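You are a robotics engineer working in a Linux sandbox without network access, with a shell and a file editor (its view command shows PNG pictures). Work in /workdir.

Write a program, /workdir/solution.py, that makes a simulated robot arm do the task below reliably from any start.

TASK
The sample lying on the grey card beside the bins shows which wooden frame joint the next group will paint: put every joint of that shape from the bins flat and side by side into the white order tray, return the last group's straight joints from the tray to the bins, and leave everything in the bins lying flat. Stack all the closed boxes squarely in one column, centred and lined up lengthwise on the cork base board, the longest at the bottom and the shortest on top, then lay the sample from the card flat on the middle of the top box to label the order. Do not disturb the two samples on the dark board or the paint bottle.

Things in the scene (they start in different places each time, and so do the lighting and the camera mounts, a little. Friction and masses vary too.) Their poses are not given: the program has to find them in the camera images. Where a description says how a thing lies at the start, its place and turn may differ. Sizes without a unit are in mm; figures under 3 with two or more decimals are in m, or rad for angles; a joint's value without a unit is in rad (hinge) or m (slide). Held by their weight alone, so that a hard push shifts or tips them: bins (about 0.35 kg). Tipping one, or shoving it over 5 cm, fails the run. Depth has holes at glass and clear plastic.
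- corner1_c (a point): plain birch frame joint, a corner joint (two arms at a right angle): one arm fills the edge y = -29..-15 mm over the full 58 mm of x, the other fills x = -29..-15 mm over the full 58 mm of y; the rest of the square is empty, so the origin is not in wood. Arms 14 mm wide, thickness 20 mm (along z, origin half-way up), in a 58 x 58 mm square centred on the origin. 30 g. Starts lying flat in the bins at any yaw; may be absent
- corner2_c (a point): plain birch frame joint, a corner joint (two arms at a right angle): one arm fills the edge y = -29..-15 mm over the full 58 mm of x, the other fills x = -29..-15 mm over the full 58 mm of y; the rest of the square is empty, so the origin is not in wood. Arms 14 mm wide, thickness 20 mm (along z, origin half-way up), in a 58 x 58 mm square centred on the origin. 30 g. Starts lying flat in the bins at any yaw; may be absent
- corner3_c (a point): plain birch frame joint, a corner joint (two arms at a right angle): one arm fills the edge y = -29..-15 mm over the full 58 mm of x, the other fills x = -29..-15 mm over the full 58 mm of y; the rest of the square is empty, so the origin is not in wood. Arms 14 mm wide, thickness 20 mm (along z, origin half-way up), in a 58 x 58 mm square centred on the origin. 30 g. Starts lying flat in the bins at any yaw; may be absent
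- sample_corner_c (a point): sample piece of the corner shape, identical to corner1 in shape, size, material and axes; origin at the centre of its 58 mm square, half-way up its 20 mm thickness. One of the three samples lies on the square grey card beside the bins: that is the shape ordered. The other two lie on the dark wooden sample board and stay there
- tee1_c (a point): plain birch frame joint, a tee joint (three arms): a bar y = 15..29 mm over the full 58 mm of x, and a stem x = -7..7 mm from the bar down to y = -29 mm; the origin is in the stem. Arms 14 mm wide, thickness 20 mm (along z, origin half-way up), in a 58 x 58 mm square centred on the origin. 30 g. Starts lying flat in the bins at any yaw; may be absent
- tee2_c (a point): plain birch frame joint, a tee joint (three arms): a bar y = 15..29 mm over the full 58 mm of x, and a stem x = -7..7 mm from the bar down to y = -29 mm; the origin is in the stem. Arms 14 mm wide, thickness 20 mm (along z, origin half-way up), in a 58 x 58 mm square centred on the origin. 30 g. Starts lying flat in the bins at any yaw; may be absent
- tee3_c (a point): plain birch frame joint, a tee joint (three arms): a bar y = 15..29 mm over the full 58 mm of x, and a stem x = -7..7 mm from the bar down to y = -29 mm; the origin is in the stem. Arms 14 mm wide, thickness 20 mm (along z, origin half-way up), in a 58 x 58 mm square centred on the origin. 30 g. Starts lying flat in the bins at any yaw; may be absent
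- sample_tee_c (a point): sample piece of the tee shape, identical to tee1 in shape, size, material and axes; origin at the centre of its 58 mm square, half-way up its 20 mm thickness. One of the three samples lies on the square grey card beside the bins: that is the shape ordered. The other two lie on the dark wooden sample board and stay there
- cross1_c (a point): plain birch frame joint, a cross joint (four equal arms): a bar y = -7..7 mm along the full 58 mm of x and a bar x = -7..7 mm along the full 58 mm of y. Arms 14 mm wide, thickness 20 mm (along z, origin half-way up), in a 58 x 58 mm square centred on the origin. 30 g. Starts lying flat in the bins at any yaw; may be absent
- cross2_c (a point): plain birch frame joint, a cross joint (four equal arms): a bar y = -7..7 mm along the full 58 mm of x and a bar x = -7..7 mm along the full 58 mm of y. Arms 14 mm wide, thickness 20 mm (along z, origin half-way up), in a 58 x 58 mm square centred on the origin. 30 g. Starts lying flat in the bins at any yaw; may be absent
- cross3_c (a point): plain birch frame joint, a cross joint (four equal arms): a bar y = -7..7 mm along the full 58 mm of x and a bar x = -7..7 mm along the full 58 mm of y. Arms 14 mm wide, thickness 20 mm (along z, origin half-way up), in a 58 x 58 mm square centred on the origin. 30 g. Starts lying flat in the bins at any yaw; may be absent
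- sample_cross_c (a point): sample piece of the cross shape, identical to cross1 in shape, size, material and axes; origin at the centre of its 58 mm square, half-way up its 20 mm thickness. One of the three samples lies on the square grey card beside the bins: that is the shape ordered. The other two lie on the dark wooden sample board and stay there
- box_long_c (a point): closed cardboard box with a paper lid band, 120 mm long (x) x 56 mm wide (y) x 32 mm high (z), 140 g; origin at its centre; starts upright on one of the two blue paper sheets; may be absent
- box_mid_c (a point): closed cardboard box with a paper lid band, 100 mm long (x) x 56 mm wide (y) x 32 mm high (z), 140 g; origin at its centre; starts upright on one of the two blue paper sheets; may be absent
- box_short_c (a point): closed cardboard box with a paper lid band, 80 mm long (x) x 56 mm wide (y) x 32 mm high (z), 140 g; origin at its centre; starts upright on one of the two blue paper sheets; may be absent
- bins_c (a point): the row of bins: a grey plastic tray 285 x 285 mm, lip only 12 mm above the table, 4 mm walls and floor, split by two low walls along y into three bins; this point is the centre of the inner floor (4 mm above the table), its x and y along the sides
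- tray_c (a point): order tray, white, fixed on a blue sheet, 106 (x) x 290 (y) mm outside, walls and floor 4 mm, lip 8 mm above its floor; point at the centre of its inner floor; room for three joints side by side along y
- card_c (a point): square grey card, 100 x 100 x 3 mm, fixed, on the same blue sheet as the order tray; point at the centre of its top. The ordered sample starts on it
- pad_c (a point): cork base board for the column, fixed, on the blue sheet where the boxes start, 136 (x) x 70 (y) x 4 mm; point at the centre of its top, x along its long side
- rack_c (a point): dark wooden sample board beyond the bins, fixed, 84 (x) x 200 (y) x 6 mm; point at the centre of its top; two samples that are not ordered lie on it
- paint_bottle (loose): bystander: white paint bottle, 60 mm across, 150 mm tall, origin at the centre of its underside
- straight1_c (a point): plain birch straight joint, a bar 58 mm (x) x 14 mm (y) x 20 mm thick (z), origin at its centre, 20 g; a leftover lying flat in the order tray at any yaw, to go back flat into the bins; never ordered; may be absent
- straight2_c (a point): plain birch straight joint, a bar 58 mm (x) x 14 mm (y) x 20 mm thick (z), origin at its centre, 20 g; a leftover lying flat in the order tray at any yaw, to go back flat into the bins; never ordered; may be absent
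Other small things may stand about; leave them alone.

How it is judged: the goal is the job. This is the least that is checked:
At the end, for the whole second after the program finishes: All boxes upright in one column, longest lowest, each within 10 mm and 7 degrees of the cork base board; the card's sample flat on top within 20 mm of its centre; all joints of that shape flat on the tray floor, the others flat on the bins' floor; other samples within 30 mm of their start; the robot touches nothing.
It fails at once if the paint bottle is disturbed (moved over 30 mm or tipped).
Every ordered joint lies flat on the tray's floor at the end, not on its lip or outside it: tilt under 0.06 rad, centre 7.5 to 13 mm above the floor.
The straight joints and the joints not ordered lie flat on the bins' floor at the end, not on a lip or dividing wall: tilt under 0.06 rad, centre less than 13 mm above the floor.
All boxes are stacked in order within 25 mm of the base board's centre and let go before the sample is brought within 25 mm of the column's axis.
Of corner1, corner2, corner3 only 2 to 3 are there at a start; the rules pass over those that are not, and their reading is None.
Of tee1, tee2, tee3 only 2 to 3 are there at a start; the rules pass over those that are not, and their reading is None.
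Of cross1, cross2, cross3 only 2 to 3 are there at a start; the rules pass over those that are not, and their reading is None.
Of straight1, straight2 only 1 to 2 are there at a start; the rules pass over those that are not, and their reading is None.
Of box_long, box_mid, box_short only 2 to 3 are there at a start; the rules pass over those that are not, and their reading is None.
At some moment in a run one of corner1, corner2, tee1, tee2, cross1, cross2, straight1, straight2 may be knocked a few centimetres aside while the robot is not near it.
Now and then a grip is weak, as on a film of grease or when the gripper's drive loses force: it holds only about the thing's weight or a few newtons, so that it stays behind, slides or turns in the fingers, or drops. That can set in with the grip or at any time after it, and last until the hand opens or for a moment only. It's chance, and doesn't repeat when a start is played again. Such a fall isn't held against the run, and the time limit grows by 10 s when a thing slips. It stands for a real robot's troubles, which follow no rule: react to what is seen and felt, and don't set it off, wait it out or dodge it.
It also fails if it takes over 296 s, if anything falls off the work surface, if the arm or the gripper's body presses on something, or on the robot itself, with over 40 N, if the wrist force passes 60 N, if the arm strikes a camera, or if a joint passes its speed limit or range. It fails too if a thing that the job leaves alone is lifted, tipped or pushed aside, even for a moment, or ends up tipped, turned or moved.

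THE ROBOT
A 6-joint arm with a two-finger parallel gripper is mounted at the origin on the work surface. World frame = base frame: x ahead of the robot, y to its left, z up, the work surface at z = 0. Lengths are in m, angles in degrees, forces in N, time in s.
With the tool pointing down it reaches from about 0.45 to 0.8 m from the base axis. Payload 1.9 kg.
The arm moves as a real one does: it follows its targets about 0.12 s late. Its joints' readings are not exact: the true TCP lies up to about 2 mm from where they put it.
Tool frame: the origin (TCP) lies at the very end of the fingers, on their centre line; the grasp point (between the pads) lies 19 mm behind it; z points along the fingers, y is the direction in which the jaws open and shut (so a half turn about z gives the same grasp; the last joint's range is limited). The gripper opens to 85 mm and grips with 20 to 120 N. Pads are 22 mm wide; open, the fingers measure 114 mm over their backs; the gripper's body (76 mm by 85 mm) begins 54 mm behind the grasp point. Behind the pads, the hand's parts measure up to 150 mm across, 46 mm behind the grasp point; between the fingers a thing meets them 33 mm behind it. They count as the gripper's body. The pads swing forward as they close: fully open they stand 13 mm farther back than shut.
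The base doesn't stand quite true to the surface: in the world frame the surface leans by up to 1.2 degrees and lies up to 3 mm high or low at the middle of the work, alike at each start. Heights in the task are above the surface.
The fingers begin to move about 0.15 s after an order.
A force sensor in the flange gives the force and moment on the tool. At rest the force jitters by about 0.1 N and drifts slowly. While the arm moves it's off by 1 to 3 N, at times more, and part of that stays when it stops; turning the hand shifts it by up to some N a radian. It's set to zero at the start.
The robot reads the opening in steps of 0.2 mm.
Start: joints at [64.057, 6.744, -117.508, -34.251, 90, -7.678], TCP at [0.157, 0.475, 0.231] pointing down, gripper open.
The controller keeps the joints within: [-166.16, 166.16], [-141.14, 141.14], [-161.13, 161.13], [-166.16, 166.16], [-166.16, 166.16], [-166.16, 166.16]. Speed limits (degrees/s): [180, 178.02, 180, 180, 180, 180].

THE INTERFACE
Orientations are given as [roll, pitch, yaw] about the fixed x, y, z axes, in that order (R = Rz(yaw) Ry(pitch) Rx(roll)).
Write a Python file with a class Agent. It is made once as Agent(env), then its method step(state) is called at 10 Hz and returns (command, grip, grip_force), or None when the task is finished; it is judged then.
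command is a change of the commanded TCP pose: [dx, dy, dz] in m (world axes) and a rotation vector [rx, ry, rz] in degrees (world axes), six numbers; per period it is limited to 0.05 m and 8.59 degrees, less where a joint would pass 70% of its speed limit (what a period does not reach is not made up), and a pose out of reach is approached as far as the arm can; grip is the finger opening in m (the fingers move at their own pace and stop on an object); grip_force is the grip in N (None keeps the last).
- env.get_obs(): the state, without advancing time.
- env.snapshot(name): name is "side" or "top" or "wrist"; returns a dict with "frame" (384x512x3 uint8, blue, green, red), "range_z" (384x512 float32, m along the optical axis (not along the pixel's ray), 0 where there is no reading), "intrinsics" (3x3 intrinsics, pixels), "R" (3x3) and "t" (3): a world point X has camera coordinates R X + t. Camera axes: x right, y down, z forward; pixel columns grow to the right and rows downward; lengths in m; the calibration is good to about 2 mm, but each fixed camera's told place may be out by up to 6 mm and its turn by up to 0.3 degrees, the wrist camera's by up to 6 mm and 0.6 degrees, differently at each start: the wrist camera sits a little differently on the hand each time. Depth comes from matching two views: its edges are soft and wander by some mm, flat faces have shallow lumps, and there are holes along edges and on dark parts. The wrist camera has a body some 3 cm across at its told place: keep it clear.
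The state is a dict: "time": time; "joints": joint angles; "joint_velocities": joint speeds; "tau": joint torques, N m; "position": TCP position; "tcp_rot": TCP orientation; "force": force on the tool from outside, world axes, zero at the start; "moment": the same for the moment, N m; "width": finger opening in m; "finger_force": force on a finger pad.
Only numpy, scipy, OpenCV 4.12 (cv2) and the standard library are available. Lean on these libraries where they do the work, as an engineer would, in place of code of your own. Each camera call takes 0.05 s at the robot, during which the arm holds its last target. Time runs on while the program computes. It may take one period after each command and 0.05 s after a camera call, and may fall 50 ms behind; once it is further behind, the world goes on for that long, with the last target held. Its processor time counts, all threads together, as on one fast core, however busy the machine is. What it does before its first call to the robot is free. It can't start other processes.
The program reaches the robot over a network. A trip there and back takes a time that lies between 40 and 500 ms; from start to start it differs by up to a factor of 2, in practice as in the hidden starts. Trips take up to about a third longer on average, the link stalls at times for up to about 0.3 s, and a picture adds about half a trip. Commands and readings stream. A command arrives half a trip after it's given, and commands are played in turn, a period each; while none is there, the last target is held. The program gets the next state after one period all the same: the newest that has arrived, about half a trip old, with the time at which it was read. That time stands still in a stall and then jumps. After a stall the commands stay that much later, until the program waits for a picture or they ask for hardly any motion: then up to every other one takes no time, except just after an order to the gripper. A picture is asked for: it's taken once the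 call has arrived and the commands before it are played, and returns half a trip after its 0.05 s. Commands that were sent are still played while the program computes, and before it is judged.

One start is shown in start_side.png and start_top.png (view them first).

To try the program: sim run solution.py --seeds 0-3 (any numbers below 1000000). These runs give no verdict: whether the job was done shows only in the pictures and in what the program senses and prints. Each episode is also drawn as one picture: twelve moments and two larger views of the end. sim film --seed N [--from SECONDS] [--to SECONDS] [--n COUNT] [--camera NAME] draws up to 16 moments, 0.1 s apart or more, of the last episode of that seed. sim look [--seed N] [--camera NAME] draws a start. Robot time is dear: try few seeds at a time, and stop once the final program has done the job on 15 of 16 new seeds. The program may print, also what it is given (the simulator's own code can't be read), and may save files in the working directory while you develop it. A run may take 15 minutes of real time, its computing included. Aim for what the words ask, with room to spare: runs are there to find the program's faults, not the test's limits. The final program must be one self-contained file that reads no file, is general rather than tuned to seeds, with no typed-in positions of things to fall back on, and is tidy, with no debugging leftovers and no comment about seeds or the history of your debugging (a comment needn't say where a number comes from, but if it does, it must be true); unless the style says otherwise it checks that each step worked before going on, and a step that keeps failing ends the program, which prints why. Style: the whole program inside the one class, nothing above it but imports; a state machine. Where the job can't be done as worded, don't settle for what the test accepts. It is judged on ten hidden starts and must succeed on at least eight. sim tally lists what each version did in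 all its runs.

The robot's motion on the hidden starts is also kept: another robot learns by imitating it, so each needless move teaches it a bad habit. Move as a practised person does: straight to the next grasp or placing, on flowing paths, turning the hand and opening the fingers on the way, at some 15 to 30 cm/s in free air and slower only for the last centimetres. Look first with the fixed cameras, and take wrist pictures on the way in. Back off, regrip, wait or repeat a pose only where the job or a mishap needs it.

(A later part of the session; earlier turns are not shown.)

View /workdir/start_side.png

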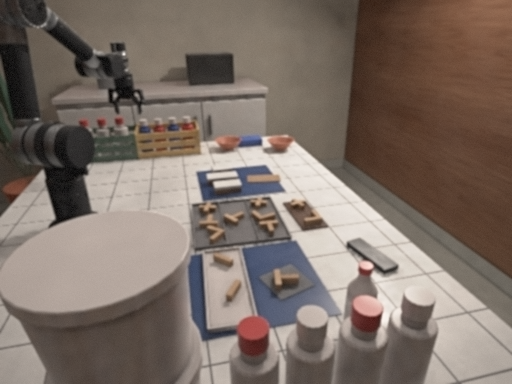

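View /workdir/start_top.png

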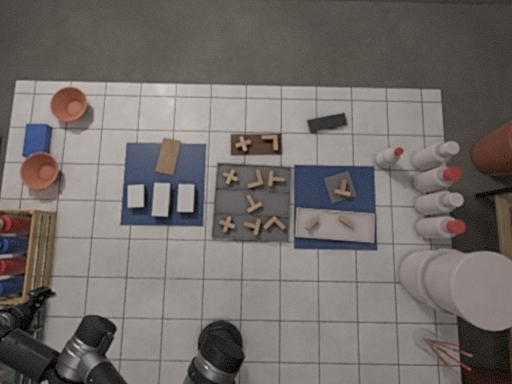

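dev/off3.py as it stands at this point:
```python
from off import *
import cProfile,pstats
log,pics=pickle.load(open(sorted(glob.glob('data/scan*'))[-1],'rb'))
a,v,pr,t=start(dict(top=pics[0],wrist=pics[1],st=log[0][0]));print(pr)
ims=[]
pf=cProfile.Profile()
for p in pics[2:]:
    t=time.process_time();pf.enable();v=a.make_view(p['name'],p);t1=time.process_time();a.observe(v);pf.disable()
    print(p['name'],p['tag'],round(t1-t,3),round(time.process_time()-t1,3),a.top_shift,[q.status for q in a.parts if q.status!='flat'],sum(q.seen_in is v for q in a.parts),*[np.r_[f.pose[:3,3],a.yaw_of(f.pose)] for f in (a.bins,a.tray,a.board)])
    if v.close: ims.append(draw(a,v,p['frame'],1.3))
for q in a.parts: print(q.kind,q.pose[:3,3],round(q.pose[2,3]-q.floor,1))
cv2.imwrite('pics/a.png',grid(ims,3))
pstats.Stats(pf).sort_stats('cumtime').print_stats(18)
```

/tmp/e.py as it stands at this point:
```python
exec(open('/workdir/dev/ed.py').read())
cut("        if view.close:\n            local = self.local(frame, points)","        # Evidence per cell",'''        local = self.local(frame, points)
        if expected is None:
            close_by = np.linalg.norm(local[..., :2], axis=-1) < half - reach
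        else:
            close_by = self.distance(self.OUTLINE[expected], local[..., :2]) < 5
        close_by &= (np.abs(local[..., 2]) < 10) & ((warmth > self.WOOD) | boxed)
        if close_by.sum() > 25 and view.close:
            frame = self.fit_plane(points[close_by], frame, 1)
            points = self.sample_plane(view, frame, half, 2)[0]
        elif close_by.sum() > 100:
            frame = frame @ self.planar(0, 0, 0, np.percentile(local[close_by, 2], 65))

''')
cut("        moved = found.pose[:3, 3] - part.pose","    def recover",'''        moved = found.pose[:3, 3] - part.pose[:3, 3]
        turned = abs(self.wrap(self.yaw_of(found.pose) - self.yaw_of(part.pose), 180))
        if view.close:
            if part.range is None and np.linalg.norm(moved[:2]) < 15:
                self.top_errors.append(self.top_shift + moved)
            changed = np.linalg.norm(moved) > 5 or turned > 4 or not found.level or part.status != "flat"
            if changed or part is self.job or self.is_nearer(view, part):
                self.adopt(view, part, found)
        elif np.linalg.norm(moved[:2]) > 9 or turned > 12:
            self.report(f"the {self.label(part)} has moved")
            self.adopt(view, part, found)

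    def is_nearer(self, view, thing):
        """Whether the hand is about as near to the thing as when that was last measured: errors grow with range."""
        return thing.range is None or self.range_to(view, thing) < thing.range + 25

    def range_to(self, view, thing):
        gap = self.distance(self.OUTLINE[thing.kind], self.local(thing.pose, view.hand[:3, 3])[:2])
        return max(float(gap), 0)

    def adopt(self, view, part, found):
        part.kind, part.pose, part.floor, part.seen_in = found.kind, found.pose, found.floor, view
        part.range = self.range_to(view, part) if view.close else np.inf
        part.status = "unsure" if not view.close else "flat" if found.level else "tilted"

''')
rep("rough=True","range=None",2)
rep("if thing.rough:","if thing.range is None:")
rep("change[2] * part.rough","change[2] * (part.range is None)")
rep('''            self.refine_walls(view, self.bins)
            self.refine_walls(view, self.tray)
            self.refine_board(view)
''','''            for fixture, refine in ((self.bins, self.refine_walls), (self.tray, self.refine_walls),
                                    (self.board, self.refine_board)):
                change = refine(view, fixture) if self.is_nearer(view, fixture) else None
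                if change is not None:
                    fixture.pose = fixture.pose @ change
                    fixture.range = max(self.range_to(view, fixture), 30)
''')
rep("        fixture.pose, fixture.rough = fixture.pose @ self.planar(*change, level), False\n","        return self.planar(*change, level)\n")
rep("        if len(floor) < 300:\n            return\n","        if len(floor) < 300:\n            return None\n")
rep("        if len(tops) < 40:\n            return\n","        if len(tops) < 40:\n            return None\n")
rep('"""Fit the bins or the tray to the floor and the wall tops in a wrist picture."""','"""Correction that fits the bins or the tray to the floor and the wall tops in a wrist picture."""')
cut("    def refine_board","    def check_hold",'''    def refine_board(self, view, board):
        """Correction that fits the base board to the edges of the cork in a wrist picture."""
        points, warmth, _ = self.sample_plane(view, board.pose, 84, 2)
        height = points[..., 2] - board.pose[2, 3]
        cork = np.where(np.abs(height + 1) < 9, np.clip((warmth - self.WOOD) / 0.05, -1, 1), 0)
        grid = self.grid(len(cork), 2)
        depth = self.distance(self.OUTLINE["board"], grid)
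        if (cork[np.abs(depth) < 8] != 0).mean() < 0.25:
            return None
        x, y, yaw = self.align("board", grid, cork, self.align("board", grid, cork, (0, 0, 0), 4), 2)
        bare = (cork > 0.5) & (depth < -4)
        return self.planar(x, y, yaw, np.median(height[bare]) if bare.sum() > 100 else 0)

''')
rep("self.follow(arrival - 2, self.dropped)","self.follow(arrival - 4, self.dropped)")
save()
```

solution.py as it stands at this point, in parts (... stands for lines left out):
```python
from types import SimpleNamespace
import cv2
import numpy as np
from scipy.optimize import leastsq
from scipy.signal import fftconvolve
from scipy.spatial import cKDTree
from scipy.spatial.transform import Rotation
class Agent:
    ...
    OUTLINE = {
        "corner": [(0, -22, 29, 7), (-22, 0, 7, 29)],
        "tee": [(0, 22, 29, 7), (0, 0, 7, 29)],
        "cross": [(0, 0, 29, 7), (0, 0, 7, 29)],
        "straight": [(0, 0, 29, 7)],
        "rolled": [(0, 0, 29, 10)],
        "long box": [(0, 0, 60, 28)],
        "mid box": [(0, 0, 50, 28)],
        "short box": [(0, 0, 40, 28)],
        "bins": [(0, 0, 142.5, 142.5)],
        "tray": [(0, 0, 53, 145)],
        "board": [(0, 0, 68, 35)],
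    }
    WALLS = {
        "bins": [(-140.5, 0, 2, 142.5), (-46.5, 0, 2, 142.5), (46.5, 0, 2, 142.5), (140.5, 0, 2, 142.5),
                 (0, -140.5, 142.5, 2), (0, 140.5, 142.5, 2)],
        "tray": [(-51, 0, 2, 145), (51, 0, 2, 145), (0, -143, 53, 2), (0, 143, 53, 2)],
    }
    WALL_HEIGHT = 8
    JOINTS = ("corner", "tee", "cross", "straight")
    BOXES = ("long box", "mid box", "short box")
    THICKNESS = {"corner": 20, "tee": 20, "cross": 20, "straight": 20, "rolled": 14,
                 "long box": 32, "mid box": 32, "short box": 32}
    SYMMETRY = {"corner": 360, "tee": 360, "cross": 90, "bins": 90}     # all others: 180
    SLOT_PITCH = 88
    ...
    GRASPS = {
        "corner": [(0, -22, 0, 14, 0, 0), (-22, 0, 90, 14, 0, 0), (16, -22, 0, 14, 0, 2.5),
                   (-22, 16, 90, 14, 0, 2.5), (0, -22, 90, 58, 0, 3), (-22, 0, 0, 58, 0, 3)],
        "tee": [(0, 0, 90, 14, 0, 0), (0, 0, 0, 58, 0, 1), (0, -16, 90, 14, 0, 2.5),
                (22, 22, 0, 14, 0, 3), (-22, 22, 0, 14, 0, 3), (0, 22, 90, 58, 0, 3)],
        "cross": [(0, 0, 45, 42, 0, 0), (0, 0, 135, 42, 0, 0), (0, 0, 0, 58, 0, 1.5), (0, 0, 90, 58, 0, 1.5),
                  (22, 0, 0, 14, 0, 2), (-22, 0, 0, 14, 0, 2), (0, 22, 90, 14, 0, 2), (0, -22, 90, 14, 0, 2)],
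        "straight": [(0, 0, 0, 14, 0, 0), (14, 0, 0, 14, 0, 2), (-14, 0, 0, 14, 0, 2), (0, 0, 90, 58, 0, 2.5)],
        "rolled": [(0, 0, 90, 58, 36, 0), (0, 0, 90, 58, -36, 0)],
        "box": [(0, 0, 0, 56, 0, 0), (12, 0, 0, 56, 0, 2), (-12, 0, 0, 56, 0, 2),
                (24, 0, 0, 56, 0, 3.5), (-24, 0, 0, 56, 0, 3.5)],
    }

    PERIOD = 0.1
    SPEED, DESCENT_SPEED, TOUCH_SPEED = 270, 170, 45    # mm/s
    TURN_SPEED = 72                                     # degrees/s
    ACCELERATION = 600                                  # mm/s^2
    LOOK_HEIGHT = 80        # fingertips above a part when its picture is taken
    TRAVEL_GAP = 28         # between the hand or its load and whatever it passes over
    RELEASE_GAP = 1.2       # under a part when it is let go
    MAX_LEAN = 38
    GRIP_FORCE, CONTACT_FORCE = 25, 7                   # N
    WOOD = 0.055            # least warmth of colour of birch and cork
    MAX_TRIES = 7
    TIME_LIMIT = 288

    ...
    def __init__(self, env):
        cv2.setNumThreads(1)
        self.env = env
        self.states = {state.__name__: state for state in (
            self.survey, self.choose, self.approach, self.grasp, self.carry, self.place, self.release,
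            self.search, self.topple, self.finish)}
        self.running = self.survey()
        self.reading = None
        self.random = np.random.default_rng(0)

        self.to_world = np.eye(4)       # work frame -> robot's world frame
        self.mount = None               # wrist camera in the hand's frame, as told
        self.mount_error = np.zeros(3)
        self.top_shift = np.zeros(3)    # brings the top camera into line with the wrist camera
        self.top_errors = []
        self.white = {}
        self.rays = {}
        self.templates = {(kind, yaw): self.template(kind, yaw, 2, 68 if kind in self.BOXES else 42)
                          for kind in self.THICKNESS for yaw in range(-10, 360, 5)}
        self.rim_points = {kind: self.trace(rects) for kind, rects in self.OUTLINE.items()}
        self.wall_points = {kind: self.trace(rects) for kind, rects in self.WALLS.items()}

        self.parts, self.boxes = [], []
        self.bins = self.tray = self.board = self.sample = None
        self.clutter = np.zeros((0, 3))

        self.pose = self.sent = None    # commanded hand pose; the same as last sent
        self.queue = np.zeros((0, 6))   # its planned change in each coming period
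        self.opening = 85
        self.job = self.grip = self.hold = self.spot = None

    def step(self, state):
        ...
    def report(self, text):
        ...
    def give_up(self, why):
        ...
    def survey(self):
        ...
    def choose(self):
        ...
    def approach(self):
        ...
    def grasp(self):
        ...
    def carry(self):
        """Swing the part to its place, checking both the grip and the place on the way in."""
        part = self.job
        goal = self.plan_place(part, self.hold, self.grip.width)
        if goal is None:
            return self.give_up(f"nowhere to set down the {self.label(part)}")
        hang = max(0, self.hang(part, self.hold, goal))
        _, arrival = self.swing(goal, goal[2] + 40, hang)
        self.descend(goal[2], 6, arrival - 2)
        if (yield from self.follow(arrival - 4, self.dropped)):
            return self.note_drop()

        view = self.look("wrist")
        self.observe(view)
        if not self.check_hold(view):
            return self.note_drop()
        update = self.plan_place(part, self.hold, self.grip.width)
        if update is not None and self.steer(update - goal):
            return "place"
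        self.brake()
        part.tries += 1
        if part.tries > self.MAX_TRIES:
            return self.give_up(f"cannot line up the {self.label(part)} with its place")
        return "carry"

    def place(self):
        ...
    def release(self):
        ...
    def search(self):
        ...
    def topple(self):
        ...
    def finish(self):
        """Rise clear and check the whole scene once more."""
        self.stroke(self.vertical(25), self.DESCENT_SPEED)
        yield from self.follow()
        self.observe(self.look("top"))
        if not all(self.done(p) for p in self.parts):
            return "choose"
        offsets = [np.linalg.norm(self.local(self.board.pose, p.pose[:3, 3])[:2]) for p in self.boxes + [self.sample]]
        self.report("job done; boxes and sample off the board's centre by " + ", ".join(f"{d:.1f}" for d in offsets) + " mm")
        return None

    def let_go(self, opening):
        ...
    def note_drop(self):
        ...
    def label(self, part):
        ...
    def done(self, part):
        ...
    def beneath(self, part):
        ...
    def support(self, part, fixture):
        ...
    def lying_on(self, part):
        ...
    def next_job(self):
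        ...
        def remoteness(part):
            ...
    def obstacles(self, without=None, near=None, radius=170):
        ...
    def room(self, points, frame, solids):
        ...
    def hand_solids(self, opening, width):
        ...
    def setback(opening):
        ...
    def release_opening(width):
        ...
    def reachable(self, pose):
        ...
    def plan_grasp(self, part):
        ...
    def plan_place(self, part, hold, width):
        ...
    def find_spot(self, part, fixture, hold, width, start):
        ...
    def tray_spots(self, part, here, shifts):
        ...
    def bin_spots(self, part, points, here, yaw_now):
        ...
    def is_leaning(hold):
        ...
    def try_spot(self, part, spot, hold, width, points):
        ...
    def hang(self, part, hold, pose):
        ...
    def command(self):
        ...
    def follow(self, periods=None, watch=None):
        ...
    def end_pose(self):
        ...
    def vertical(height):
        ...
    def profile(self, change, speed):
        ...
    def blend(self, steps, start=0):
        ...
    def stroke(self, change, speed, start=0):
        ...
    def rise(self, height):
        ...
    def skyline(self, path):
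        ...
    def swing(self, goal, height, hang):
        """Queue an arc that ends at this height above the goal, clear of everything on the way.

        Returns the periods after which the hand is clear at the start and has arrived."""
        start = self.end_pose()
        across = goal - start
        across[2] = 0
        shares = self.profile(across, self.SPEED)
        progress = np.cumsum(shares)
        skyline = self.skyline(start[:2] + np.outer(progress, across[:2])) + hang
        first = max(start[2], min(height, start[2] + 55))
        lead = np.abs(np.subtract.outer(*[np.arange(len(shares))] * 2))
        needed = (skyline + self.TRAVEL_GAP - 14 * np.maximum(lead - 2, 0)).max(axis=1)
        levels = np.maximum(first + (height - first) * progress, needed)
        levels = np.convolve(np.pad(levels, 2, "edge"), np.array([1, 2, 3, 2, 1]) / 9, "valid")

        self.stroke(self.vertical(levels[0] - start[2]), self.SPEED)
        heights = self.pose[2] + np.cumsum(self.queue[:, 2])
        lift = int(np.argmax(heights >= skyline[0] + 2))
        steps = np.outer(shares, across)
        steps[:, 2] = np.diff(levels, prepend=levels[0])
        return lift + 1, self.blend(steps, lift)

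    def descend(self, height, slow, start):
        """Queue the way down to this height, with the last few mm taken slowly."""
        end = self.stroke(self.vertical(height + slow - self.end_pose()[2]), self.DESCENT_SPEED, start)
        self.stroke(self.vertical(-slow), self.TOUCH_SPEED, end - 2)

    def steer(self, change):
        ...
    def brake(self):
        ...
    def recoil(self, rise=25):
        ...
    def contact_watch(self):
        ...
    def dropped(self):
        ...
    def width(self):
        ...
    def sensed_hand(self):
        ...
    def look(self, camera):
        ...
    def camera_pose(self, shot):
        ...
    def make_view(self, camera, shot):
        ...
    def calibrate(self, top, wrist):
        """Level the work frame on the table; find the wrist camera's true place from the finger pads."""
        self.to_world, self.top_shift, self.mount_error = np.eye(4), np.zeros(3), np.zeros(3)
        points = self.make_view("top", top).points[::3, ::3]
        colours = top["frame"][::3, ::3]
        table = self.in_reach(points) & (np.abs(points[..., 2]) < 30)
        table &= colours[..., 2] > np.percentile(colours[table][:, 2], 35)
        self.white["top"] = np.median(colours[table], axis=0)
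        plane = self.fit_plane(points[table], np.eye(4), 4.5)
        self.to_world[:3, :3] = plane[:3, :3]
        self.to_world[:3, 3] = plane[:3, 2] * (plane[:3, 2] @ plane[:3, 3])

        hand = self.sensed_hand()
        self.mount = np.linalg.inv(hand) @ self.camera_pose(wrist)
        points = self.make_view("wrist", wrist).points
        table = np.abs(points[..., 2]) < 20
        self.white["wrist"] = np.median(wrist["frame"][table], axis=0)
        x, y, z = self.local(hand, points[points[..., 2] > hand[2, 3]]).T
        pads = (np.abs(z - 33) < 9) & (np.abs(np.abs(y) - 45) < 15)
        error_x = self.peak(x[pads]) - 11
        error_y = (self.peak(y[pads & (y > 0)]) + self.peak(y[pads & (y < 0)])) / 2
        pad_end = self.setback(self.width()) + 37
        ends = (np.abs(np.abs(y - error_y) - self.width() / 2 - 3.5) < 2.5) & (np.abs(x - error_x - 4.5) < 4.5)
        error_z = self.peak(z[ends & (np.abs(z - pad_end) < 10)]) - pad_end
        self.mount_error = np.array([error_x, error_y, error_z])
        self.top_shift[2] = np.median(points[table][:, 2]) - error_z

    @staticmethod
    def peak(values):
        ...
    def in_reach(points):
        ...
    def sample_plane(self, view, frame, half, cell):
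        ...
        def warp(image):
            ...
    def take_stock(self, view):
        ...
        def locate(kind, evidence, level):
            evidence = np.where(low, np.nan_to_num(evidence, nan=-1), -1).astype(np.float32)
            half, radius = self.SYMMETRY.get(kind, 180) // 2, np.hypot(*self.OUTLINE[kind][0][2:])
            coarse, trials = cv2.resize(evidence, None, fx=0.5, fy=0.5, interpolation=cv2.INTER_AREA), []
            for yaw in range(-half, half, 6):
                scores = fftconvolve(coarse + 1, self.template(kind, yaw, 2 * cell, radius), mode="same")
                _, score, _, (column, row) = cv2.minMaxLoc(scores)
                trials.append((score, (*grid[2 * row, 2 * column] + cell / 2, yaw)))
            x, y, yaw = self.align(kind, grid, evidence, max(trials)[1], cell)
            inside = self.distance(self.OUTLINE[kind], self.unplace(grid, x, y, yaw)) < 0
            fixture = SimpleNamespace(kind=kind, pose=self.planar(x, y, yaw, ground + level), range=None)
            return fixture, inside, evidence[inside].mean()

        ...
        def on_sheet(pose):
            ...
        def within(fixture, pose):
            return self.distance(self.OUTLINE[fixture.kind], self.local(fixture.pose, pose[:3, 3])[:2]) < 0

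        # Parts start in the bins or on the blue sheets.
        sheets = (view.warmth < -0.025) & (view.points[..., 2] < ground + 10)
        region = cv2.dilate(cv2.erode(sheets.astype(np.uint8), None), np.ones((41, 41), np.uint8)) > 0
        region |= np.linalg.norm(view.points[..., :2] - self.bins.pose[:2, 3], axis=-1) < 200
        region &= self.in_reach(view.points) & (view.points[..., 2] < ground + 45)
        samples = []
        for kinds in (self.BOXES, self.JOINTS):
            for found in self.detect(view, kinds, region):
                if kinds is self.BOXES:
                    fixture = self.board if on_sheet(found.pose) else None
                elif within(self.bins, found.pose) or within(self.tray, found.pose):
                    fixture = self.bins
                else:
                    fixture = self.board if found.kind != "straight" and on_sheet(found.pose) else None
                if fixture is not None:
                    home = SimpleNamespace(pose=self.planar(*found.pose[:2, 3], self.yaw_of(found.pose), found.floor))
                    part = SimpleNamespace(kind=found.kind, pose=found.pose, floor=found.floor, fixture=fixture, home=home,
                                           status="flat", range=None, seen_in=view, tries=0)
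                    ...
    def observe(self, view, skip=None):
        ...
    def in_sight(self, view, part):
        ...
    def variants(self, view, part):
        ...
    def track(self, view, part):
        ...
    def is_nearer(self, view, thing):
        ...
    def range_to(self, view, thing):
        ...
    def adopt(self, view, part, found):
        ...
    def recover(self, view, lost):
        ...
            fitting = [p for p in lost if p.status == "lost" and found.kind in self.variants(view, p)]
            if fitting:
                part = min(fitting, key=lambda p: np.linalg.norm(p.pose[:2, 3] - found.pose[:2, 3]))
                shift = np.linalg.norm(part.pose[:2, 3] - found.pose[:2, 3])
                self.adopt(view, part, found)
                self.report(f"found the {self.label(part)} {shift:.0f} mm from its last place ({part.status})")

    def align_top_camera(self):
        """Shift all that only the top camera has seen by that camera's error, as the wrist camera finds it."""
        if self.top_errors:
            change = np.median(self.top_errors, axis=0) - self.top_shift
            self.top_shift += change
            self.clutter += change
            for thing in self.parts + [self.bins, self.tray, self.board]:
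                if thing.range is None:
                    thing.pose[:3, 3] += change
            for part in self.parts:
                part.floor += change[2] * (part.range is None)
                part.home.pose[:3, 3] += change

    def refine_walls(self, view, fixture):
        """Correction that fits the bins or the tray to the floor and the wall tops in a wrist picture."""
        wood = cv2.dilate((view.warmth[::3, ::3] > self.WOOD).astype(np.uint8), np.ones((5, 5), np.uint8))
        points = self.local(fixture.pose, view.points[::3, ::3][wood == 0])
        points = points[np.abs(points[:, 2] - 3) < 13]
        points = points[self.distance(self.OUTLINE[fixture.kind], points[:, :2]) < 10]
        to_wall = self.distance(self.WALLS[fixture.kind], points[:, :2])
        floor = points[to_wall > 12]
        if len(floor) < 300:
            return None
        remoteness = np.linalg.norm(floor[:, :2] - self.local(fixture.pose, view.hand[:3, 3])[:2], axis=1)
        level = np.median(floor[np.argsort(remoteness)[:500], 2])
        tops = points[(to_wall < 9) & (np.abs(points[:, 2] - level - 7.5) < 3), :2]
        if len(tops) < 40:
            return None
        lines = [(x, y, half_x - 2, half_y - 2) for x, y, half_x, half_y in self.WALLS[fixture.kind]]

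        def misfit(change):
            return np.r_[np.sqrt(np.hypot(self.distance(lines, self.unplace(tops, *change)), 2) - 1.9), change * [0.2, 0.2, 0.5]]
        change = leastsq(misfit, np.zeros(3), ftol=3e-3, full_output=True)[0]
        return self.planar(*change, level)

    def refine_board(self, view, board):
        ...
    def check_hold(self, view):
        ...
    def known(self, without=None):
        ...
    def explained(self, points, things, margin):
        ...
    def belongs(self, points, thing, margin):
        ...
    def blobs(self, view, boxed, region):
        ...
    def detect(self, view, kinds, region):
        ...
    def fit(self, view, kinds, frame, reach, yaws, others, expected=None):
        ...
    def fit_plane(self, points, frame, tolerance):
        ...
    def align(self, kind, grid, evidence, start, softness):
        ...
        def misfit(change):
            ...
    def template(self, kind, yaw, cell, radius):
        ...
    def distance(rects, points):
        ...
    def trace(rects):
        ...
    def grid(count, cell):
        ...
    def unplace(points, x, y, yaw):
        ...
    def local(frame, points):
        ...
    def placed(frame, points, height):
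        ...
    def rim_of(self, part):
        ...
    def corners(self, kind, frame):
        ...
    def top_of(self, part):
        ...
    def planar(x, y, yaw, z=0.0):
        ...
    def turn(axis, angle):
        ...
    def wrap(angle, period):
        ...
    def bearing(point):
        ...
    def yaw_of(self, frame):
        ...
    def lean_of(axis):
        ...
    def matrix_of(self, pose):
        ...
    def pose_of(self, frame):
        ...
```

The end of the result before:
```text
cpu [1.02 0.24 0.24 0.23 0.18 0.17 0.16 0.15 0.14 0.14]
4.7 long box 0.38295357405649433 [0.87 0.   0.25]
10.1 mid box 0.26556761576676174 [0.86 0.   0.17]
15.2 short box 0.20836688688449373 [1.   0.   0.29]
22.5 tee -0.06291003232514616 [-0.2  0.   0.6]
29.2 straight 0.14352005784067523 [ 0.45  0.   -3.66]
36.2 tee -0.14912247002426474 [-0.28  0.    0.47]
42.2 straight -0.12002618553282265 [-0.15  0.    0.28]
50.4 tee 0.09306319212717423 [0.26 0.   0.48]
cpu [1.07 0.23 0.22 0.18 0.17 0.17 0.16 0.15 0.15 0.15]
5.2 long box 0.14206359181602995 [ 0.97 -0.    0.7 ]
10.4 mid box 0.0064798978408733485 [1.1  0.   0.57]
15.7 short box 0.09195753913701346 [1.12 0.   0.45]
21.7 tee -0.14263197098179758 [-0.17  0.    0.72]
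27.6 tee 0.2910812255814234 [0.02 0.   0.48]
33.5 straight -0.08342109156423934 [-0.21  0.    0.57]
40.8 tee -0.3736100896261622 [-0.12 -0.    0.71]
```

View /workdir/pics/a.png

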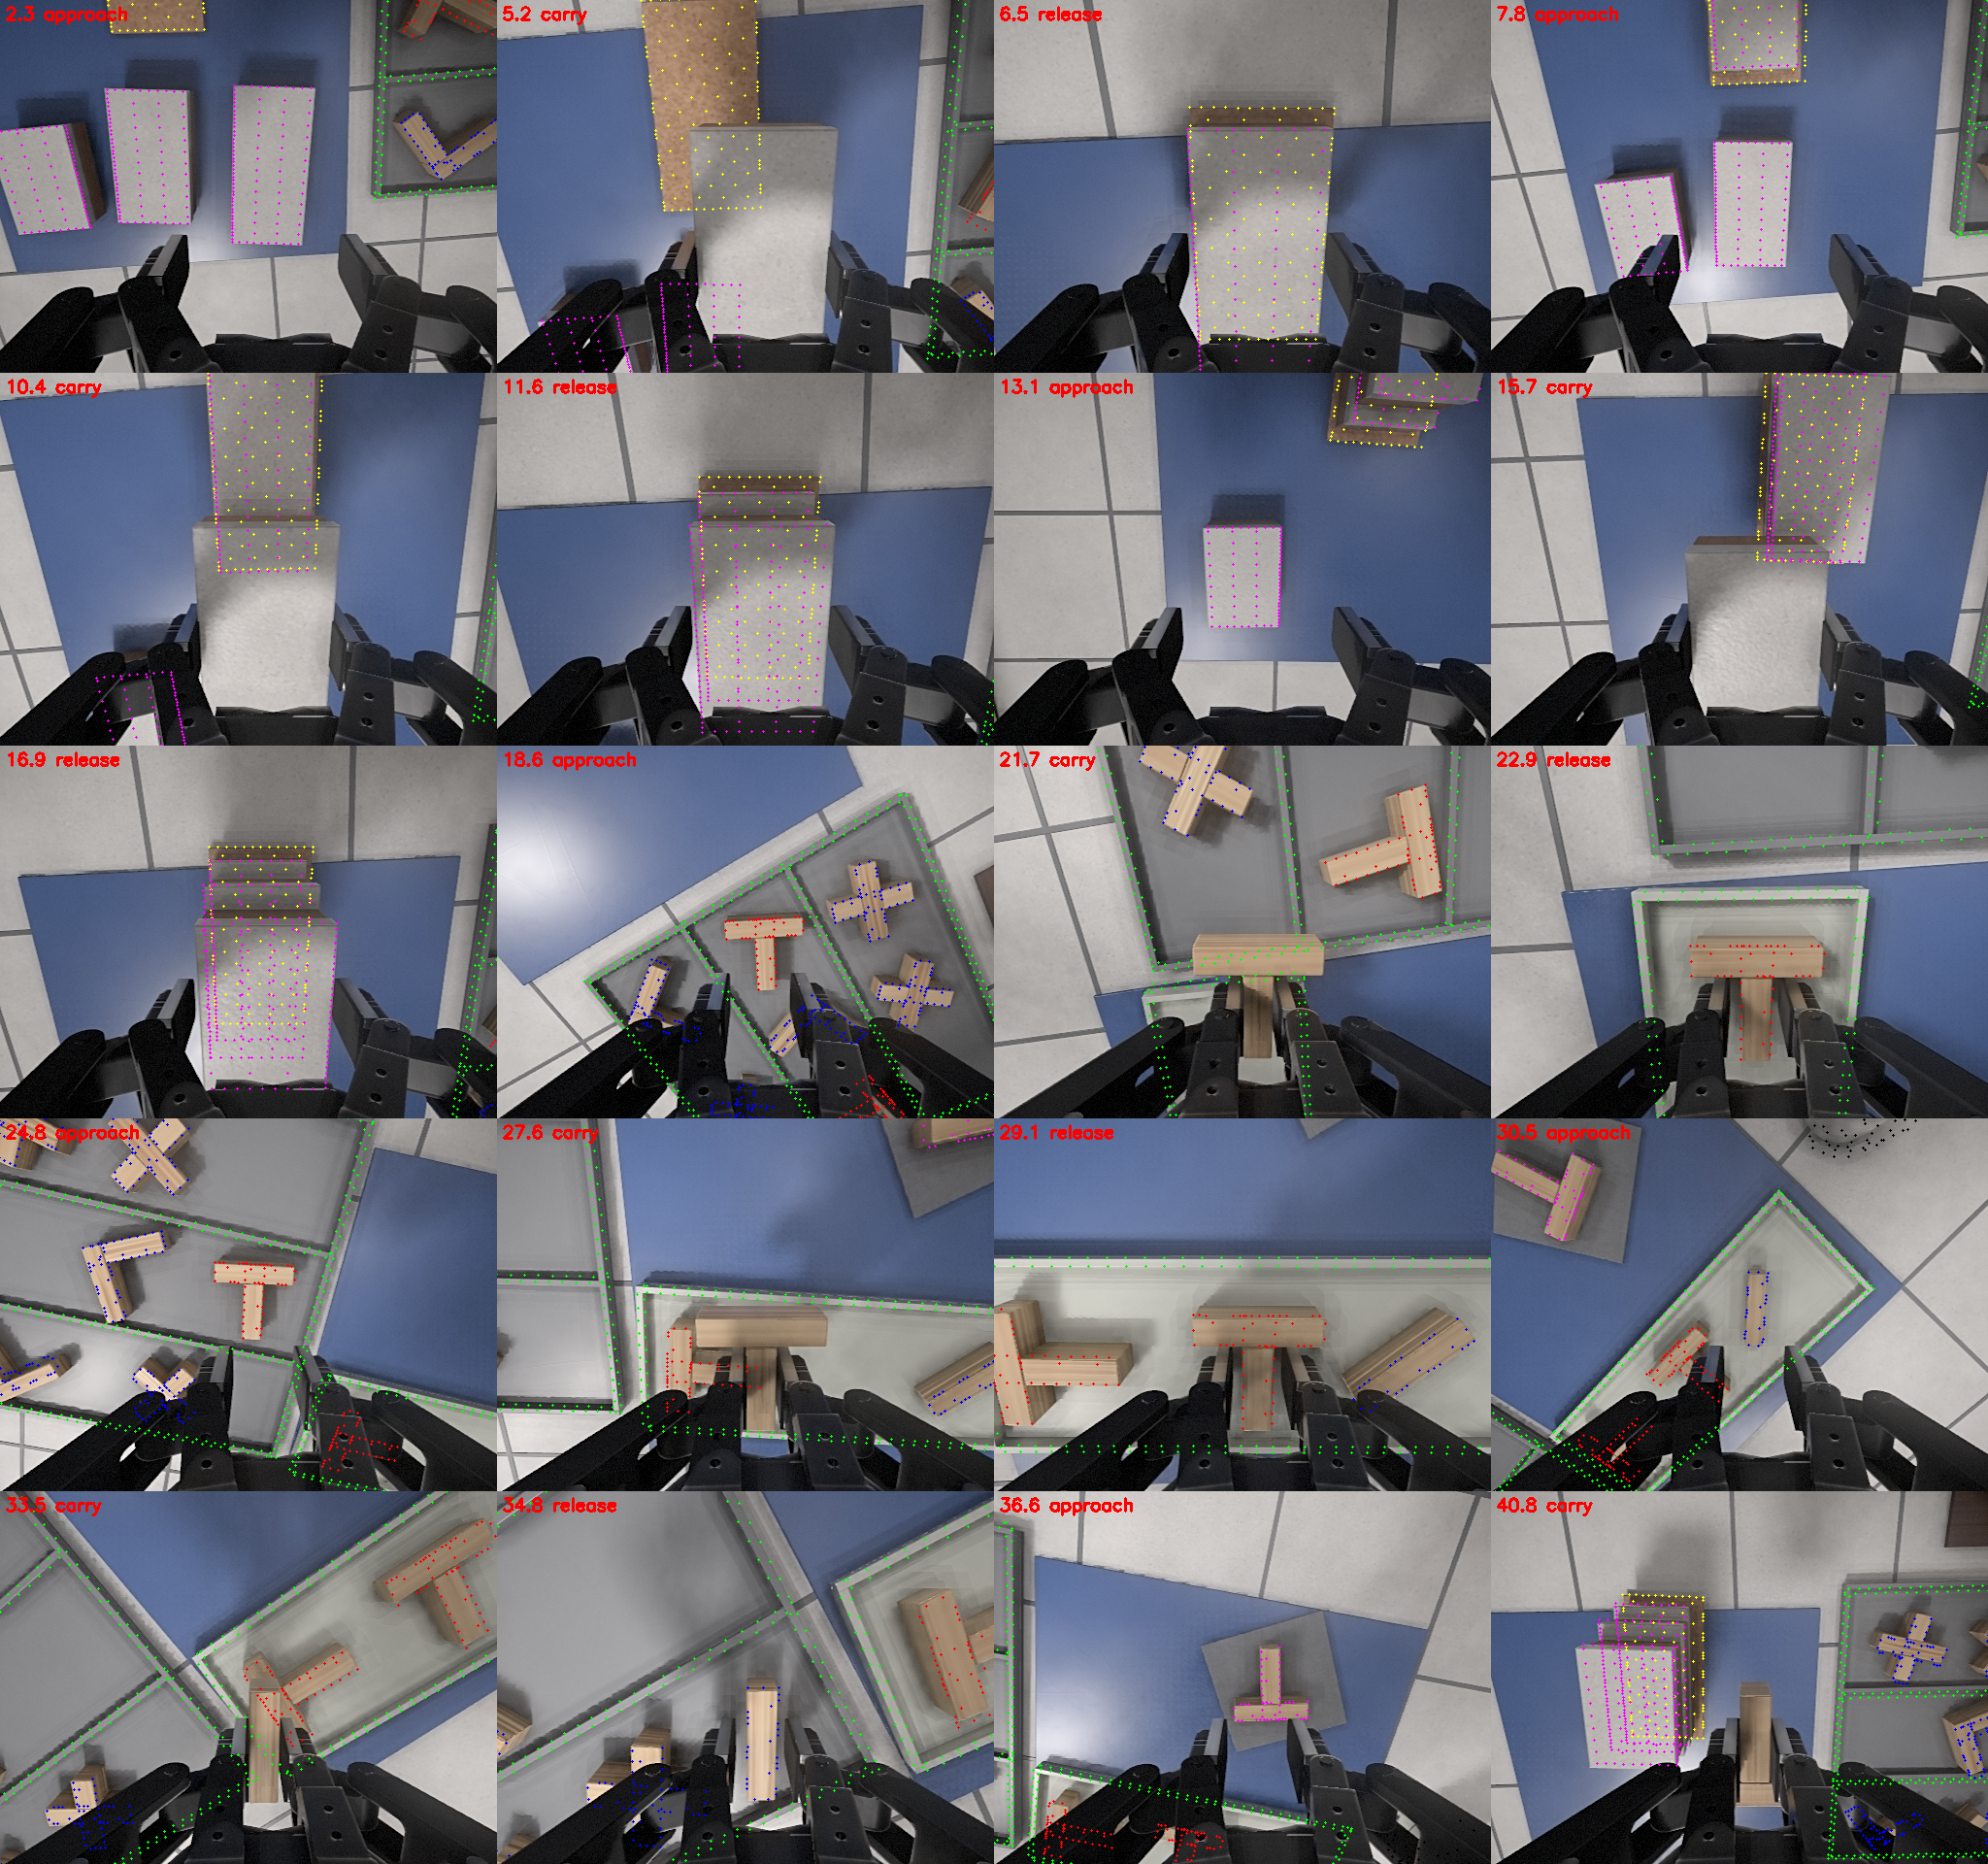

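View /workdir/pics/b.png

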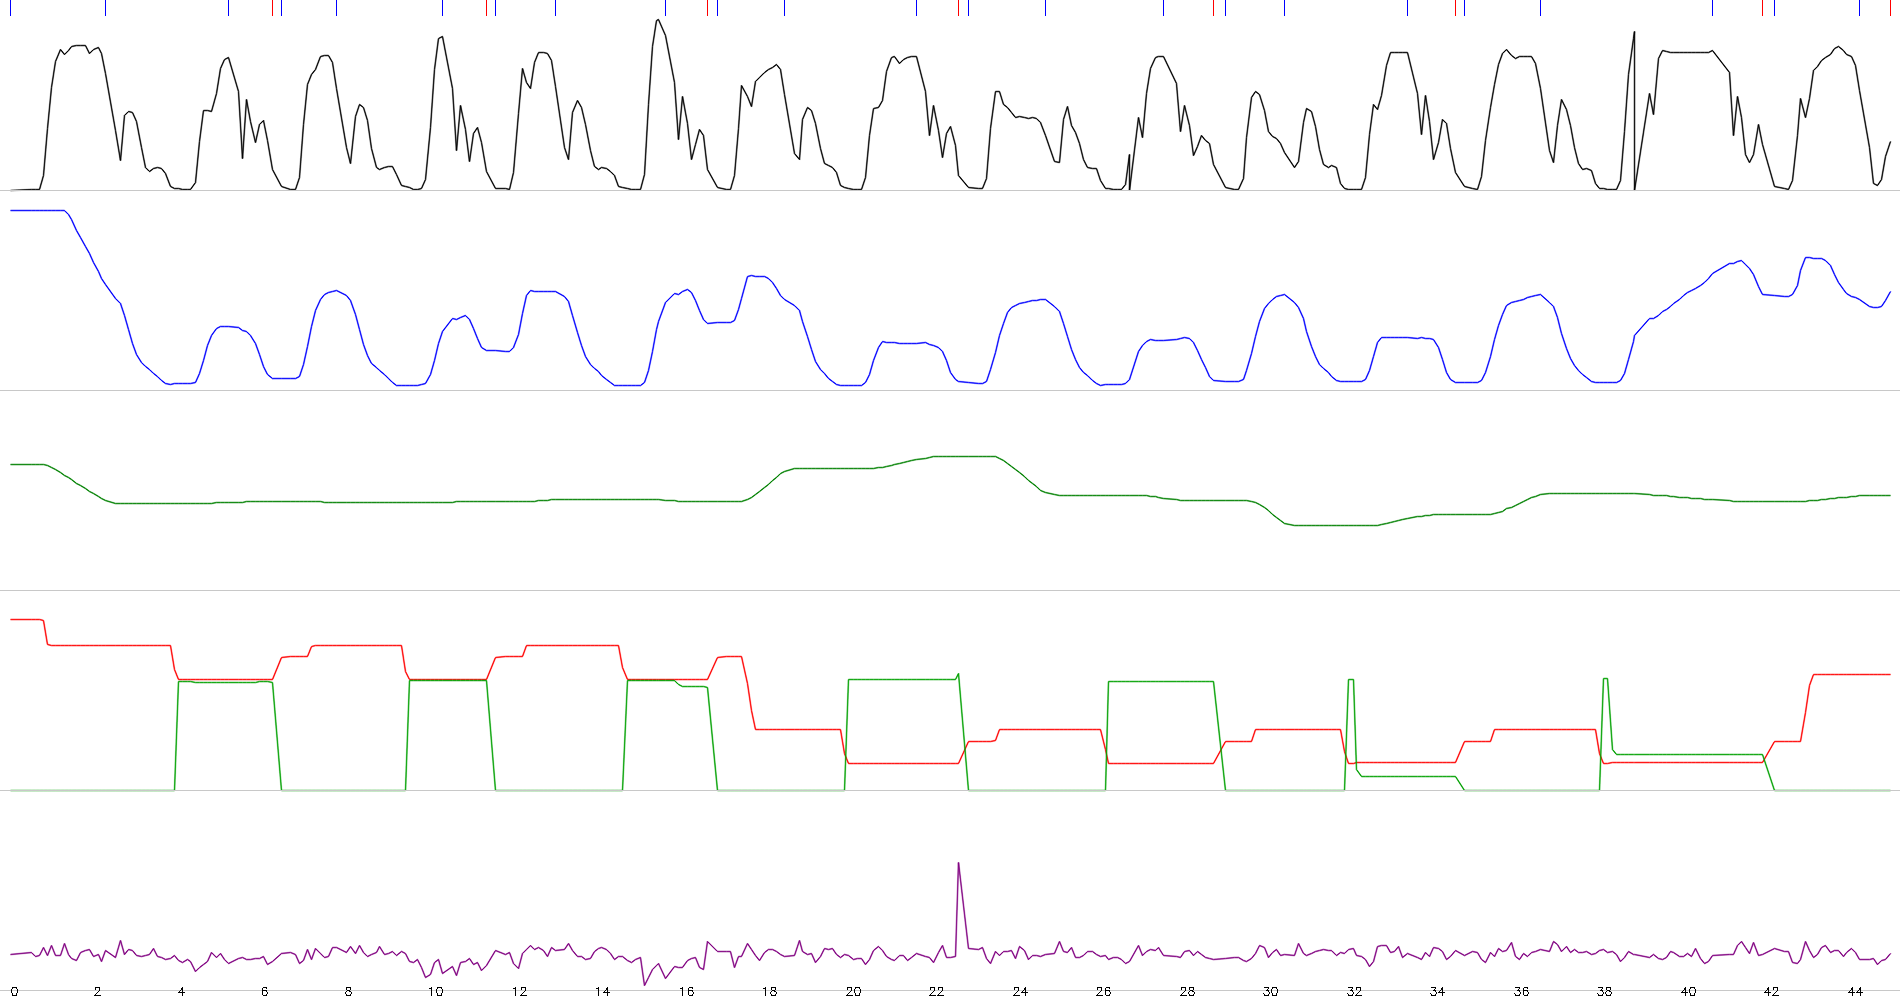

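```bash
cd /workdir; export OMP_NUM_THREADS=1 OPENBLAS_NUM_THREADS=1; cat > /tmp/e.py <<'E'
exec(open('/workdir/dev/ed.py').read())
rep("270, 170, 45 ","255, 170, 45 ")
rep("RELEASE_GAP = 1.2","RELEASE_GAP = 1.6")
rep('''        self.descend(goal[2], 6, arrival - 2)
        if (yield from self.follow(arrival - 4, self.dropped)):''','''        self.descend(goal[2], 6, arrival - 3)
        early = 4 if part is self.boxes[0] else 2      # close to, the first box hides the base board
        if (yield from self.follow(arrival - early, self.dropped)):''')
rep("self.stroke(self.vertical(levels[0] - start[2]), self.SPEED)","self.stroke(self.vertical(levels[0] - start[2]), self.DESCENT_SPEED)")
rep("self.stroke(self.vertical(-slow), self.TOUCH_SPEED, end - 2)","self.stroke(self.vertical(-slow), self.TOUCH_SPEED, end - 3)")
s=s.replace("DESCENT_SPEED","CLIMB_SPEED")
rep("self.top_errors.append(self.top_shift + moved)","self.top_errors.append((found.pose[:2, 3], found.pose[:3, 3] - part.first_seen))")
cut("    def align_top_camera","    def refine_walls",'''    def align_top_camera(self):
        """Shift all that only the top camera has seen by that camera's error, as the wrist camera finds it nearby."""
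        if not self.top_errors:
            return
        places, errors = (np.array(column) for column in zip(*self.top_errors))
        change = self.first_shift + np.median(errors, axis=0) - self.top_shift
        self.top_shift += change
        self.clutter += change
        for thing in self.parts + [self.bins, self.tray, self.board]:
            if thing.range is None:
                weights = (np.linalg.norm(places - thing.first_seen[:2], axis=1) + 100) ** -4.0
                thing.pose[:3, 3] = thing.first_seen + np.average(errors, axis=0, weights=weights)
        for part in self.parts:
            if part.range is None:
                part.floor = part.pose[2, 3] - self.THICKNESS[part.kind] / 2

''')
rep("        self.top_shift[2] = np.median(points[table][:, 2]) - error_z\n","        self.top_shift[2] = np.median(points[table][:, 2]) - error_z\n        self.first_shift = self.top_shift.copy()\n")
rep("        self.top_errors = []\n","        self.first_shift = np.zeros(3)  # the same at the first look\n        self.top_errors = []\n")
rep("pose=self.planar(x, y, yaw, ground + level), range=None)","pose=self.planar(x, y, yaw, ground + level), range=None,\n                                      first_seen=np.array([x, y, ground + level]))")
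rep('status="flat", range=None, seen_in=view, tries=0)','status="flat", range=None, first_seen=found.pose[:3, 3].copy(),\n                                           seen_in=view, tries=0)')
rep('''        if len(floor) < 300:
            return None
''','''        if len(floor) < 80:
            return None
''')
rep('''        if len(tops) < 40:
            return None
''','''        if len(tops) < 40:
            return self.planar(0, 0, 0, level)
''')
rep("[:500], 2])","[:400], 2])")
save()
E
python3 /tmp/e.py; python3 dev/off3.py | cut -c1-220 | head -14;  time sim run dev/wrap.py --seeds 2-5
```

```text
None
wrist move5 0.01 0.067 [ 7.24  0.19 -5.97] [] 3 [550.01 -19.87  -1.79   0.22] [ 444.02 -319.23    0.15   -2.66] [622.76 281.65   1.31  -2.72]
wrist rest 0.009 0.062 [ 7.24  0.19 -5.97] [] 1 [550.01 -19.87  -1.79   0.22] [ 444.02 -319.23    0.15   -2.66] [622.72 280.81   1.84  -3.11]
top rest 0.012 0.123 [ 7.24  0.19 -5.97] [] 0 [550.01 -19.87  -1.79   0.22] [ 444.02 -319.23    0.15   -2.66] [622.72 280.81   1.84  -3.11]
wrist move7 0.013 0.112 [10.09 -3.88 -5.51] [] 5 [552.63 -23.76   0.15   0.25] [ 446.33 -323.99    0.7    -2.66] [622.72 280.81   1.84  -3.11]
wrist move3 0.011 0.111 [10.26 -4.52 -5.47] [] 4 [551.39 -24.07   0.82   0.31] [ 446.55 -323.96    1.06   -2.66] [622.72 280.81   1.84  -3.11]
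wrist rest 0.012 0.129 [10.26 -4.52 -5.47] [] 4 [551.25 -24.16   1.18   0.28] [ 446.14 -329.12    2.52   -2.53] [622.72 280.81   1.84  -3.11]
top rest 0.013 0.127 [10.26 -4.52 -5.47] [] 0 [551.25 -24.16   1.18   0.28] [ 446.14 -329.12    2.52   -2.53] [622.72 280.81   1.84  -3.11]
wrist rest 0.012 0.107 [10.09 -4.83 -5.36] [] 5 [551.29 -24.58   1.13   0.31] [ 446.14 -329.12    2.52   -2.53] [622.72 280.81   1.84  -3.11]
top rest 0.011 0.12 [10.09 -4.83 -5.36] [] 0 [551.29 -24.58   1.13   0.31] [ 446.14 -329.12    2.52   -2.53] [622.72 280.81   1.84  -3.11]
wrist rest 0.009 0.104 [10.09 -4.83 -5.36] [] 5 [550.58 -24.47   1.01   0.32] [ 446.14 -329.12    2.52   -2.53] [622.72 280.81   1.84  -3.11]
top rest 0.009 0.117 [10.09 -4.83 -5.36] [] 0 [550.58 -24.47   1.01   0.32] [ 446.14 -329.12    2.52   -2.53] [622.72 280.81   1.84  -3.11]
wrist move5 0.008 0.073 [10.26 -5.13 -5.24] [] 2 [548.29 -23.79   2.03   0.21] [ 445.21 -329.1     4.41   -1.41] [622.72 280.81   1.84  -3.11]
wrist rest 0.009 0.044 [10.26 -5.13 -5.24] [] 1 [548.29 -23.79   2.03   0.21] [ 443.92 -329.84    4.59   -1.95] [622.72 280.81   1.84  -3.11]
seed 2: ran (41.76 s, 0.28 s of it while the program computed)
  peaks (forces smoothed over 0.04 s; joint_speed as a share of its limit): {'wrist_N': 15.01, 'joint_speed': 0.4}
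  printed:
      0.0 s  to move: mid box, long box, corner, sample, corner, straight
      6.1 s  long box set down
     11.0 s  mid box set down
     17.4 s  corner set down
     21.2 s  the straight fell out of the fingers
     21.5 s  found the straight 1 mm from its last place (flat)
     26.7 s  straight set down
     32.4 s  corner set down
     39.5 s  sample set down
     40.3 s  job done; boxes and sample off the board's centre by 0.8, 2.0, 0.3 mm
    /workdir/data/run_1799219953264.pkl
seed 3: ran (50.32 s, 0.22 s of it while the program computed)
  peaks (forces smoothed over 0.04 s; joint_speed as a share of its limit): {'wrist_N': 7.06, 'joint_speed': 0.4}
  printed:
      0.0 s  to move: long box, short box, sample, cross, cross, straight
      5.9 s  straight set down
     10.6 s  cross set down
     14.7 s  the cross fell out of the fingers
     14.9 s  found the cross 4 mm from its last place (flat)
     20.6 s  cross set down
     28.4 s  long box set down
     32.1 s  the short box fell out of the fingers
     33.5 s  found the short box 21 mm from its last place (flat)
     38.2 s  the straight has moved
     38.5 s  short box set down
     48.1 s  sample set down
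     48.8 s  job done; boxes and sample off the board's centre by 2.1, 1.4, 1.4 mm
    /workdir/data/run_1799219996618.pkl
seed 4: ran (47.57 s, 0.22 s of it while the program computed)
  peaks (forces smoothed over 0.04 s; joint_speed as a share of its limit): {'wrist_N': 6.08, 'joint_speed': 0.44}
  printed:
      0.0 s  to move: long box, short box, tee, sample, tee, straight, straight
      5.8 s  long box set down
     10.7 s  short box set down
     17.1 s  tee set down
     23.1 s  straight set down
     28.3 s  straight set down
     35.1 s  tee set down
     38.8 s  the sample fell out of the fingers
     39.2 s  found the sample 10 mm from its last place (flat)
     45.4 s  sample set down
     46.1 s  job done; boxes and sample off the board's centre by 2.1, 0.2, 1.5 mm
    /workdir/data/run_1799219975249.pkl
seed 5: ran (53.53 s, 0.23 s of it while the program computed)
  peaks (forces smoothed over 0.04 s; joint_speed as a share of its limit): {'wrist_N': 7.42, 'joint_speed': 0.37}
  printed:
      0.0 s  to move: short box, mid box, cross, sample, cross, cross, straight, straight
      6.5 s  straight set down
     12.4 s  cross set down
     17.1 s  straight set down
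     22.6 s  cross set down
     30.0 s  cross set down
     37.5 s  mid box set down
     42.5 s  short box set down
     51.3 s  sample set down
     52.1 s  job done; boxes and sample off the board's centre by 1.1, 0.9, 1.6 mm
    /workdir/data/run_1799219968889.pkl
seed 2 drawn, picture: /workdir/pics/film_23_2.png
seed 3 drawn, picture: /workdir/pics/film_23_3.png
seed 4 drawn, picture: /workdir/pics/film_23_4.png
seed 5 drawn, picture: /workdir/pics/film_23_5.png
4 run

real	3m37.696s
user	0m0.079s
sys	0m0.013s
```

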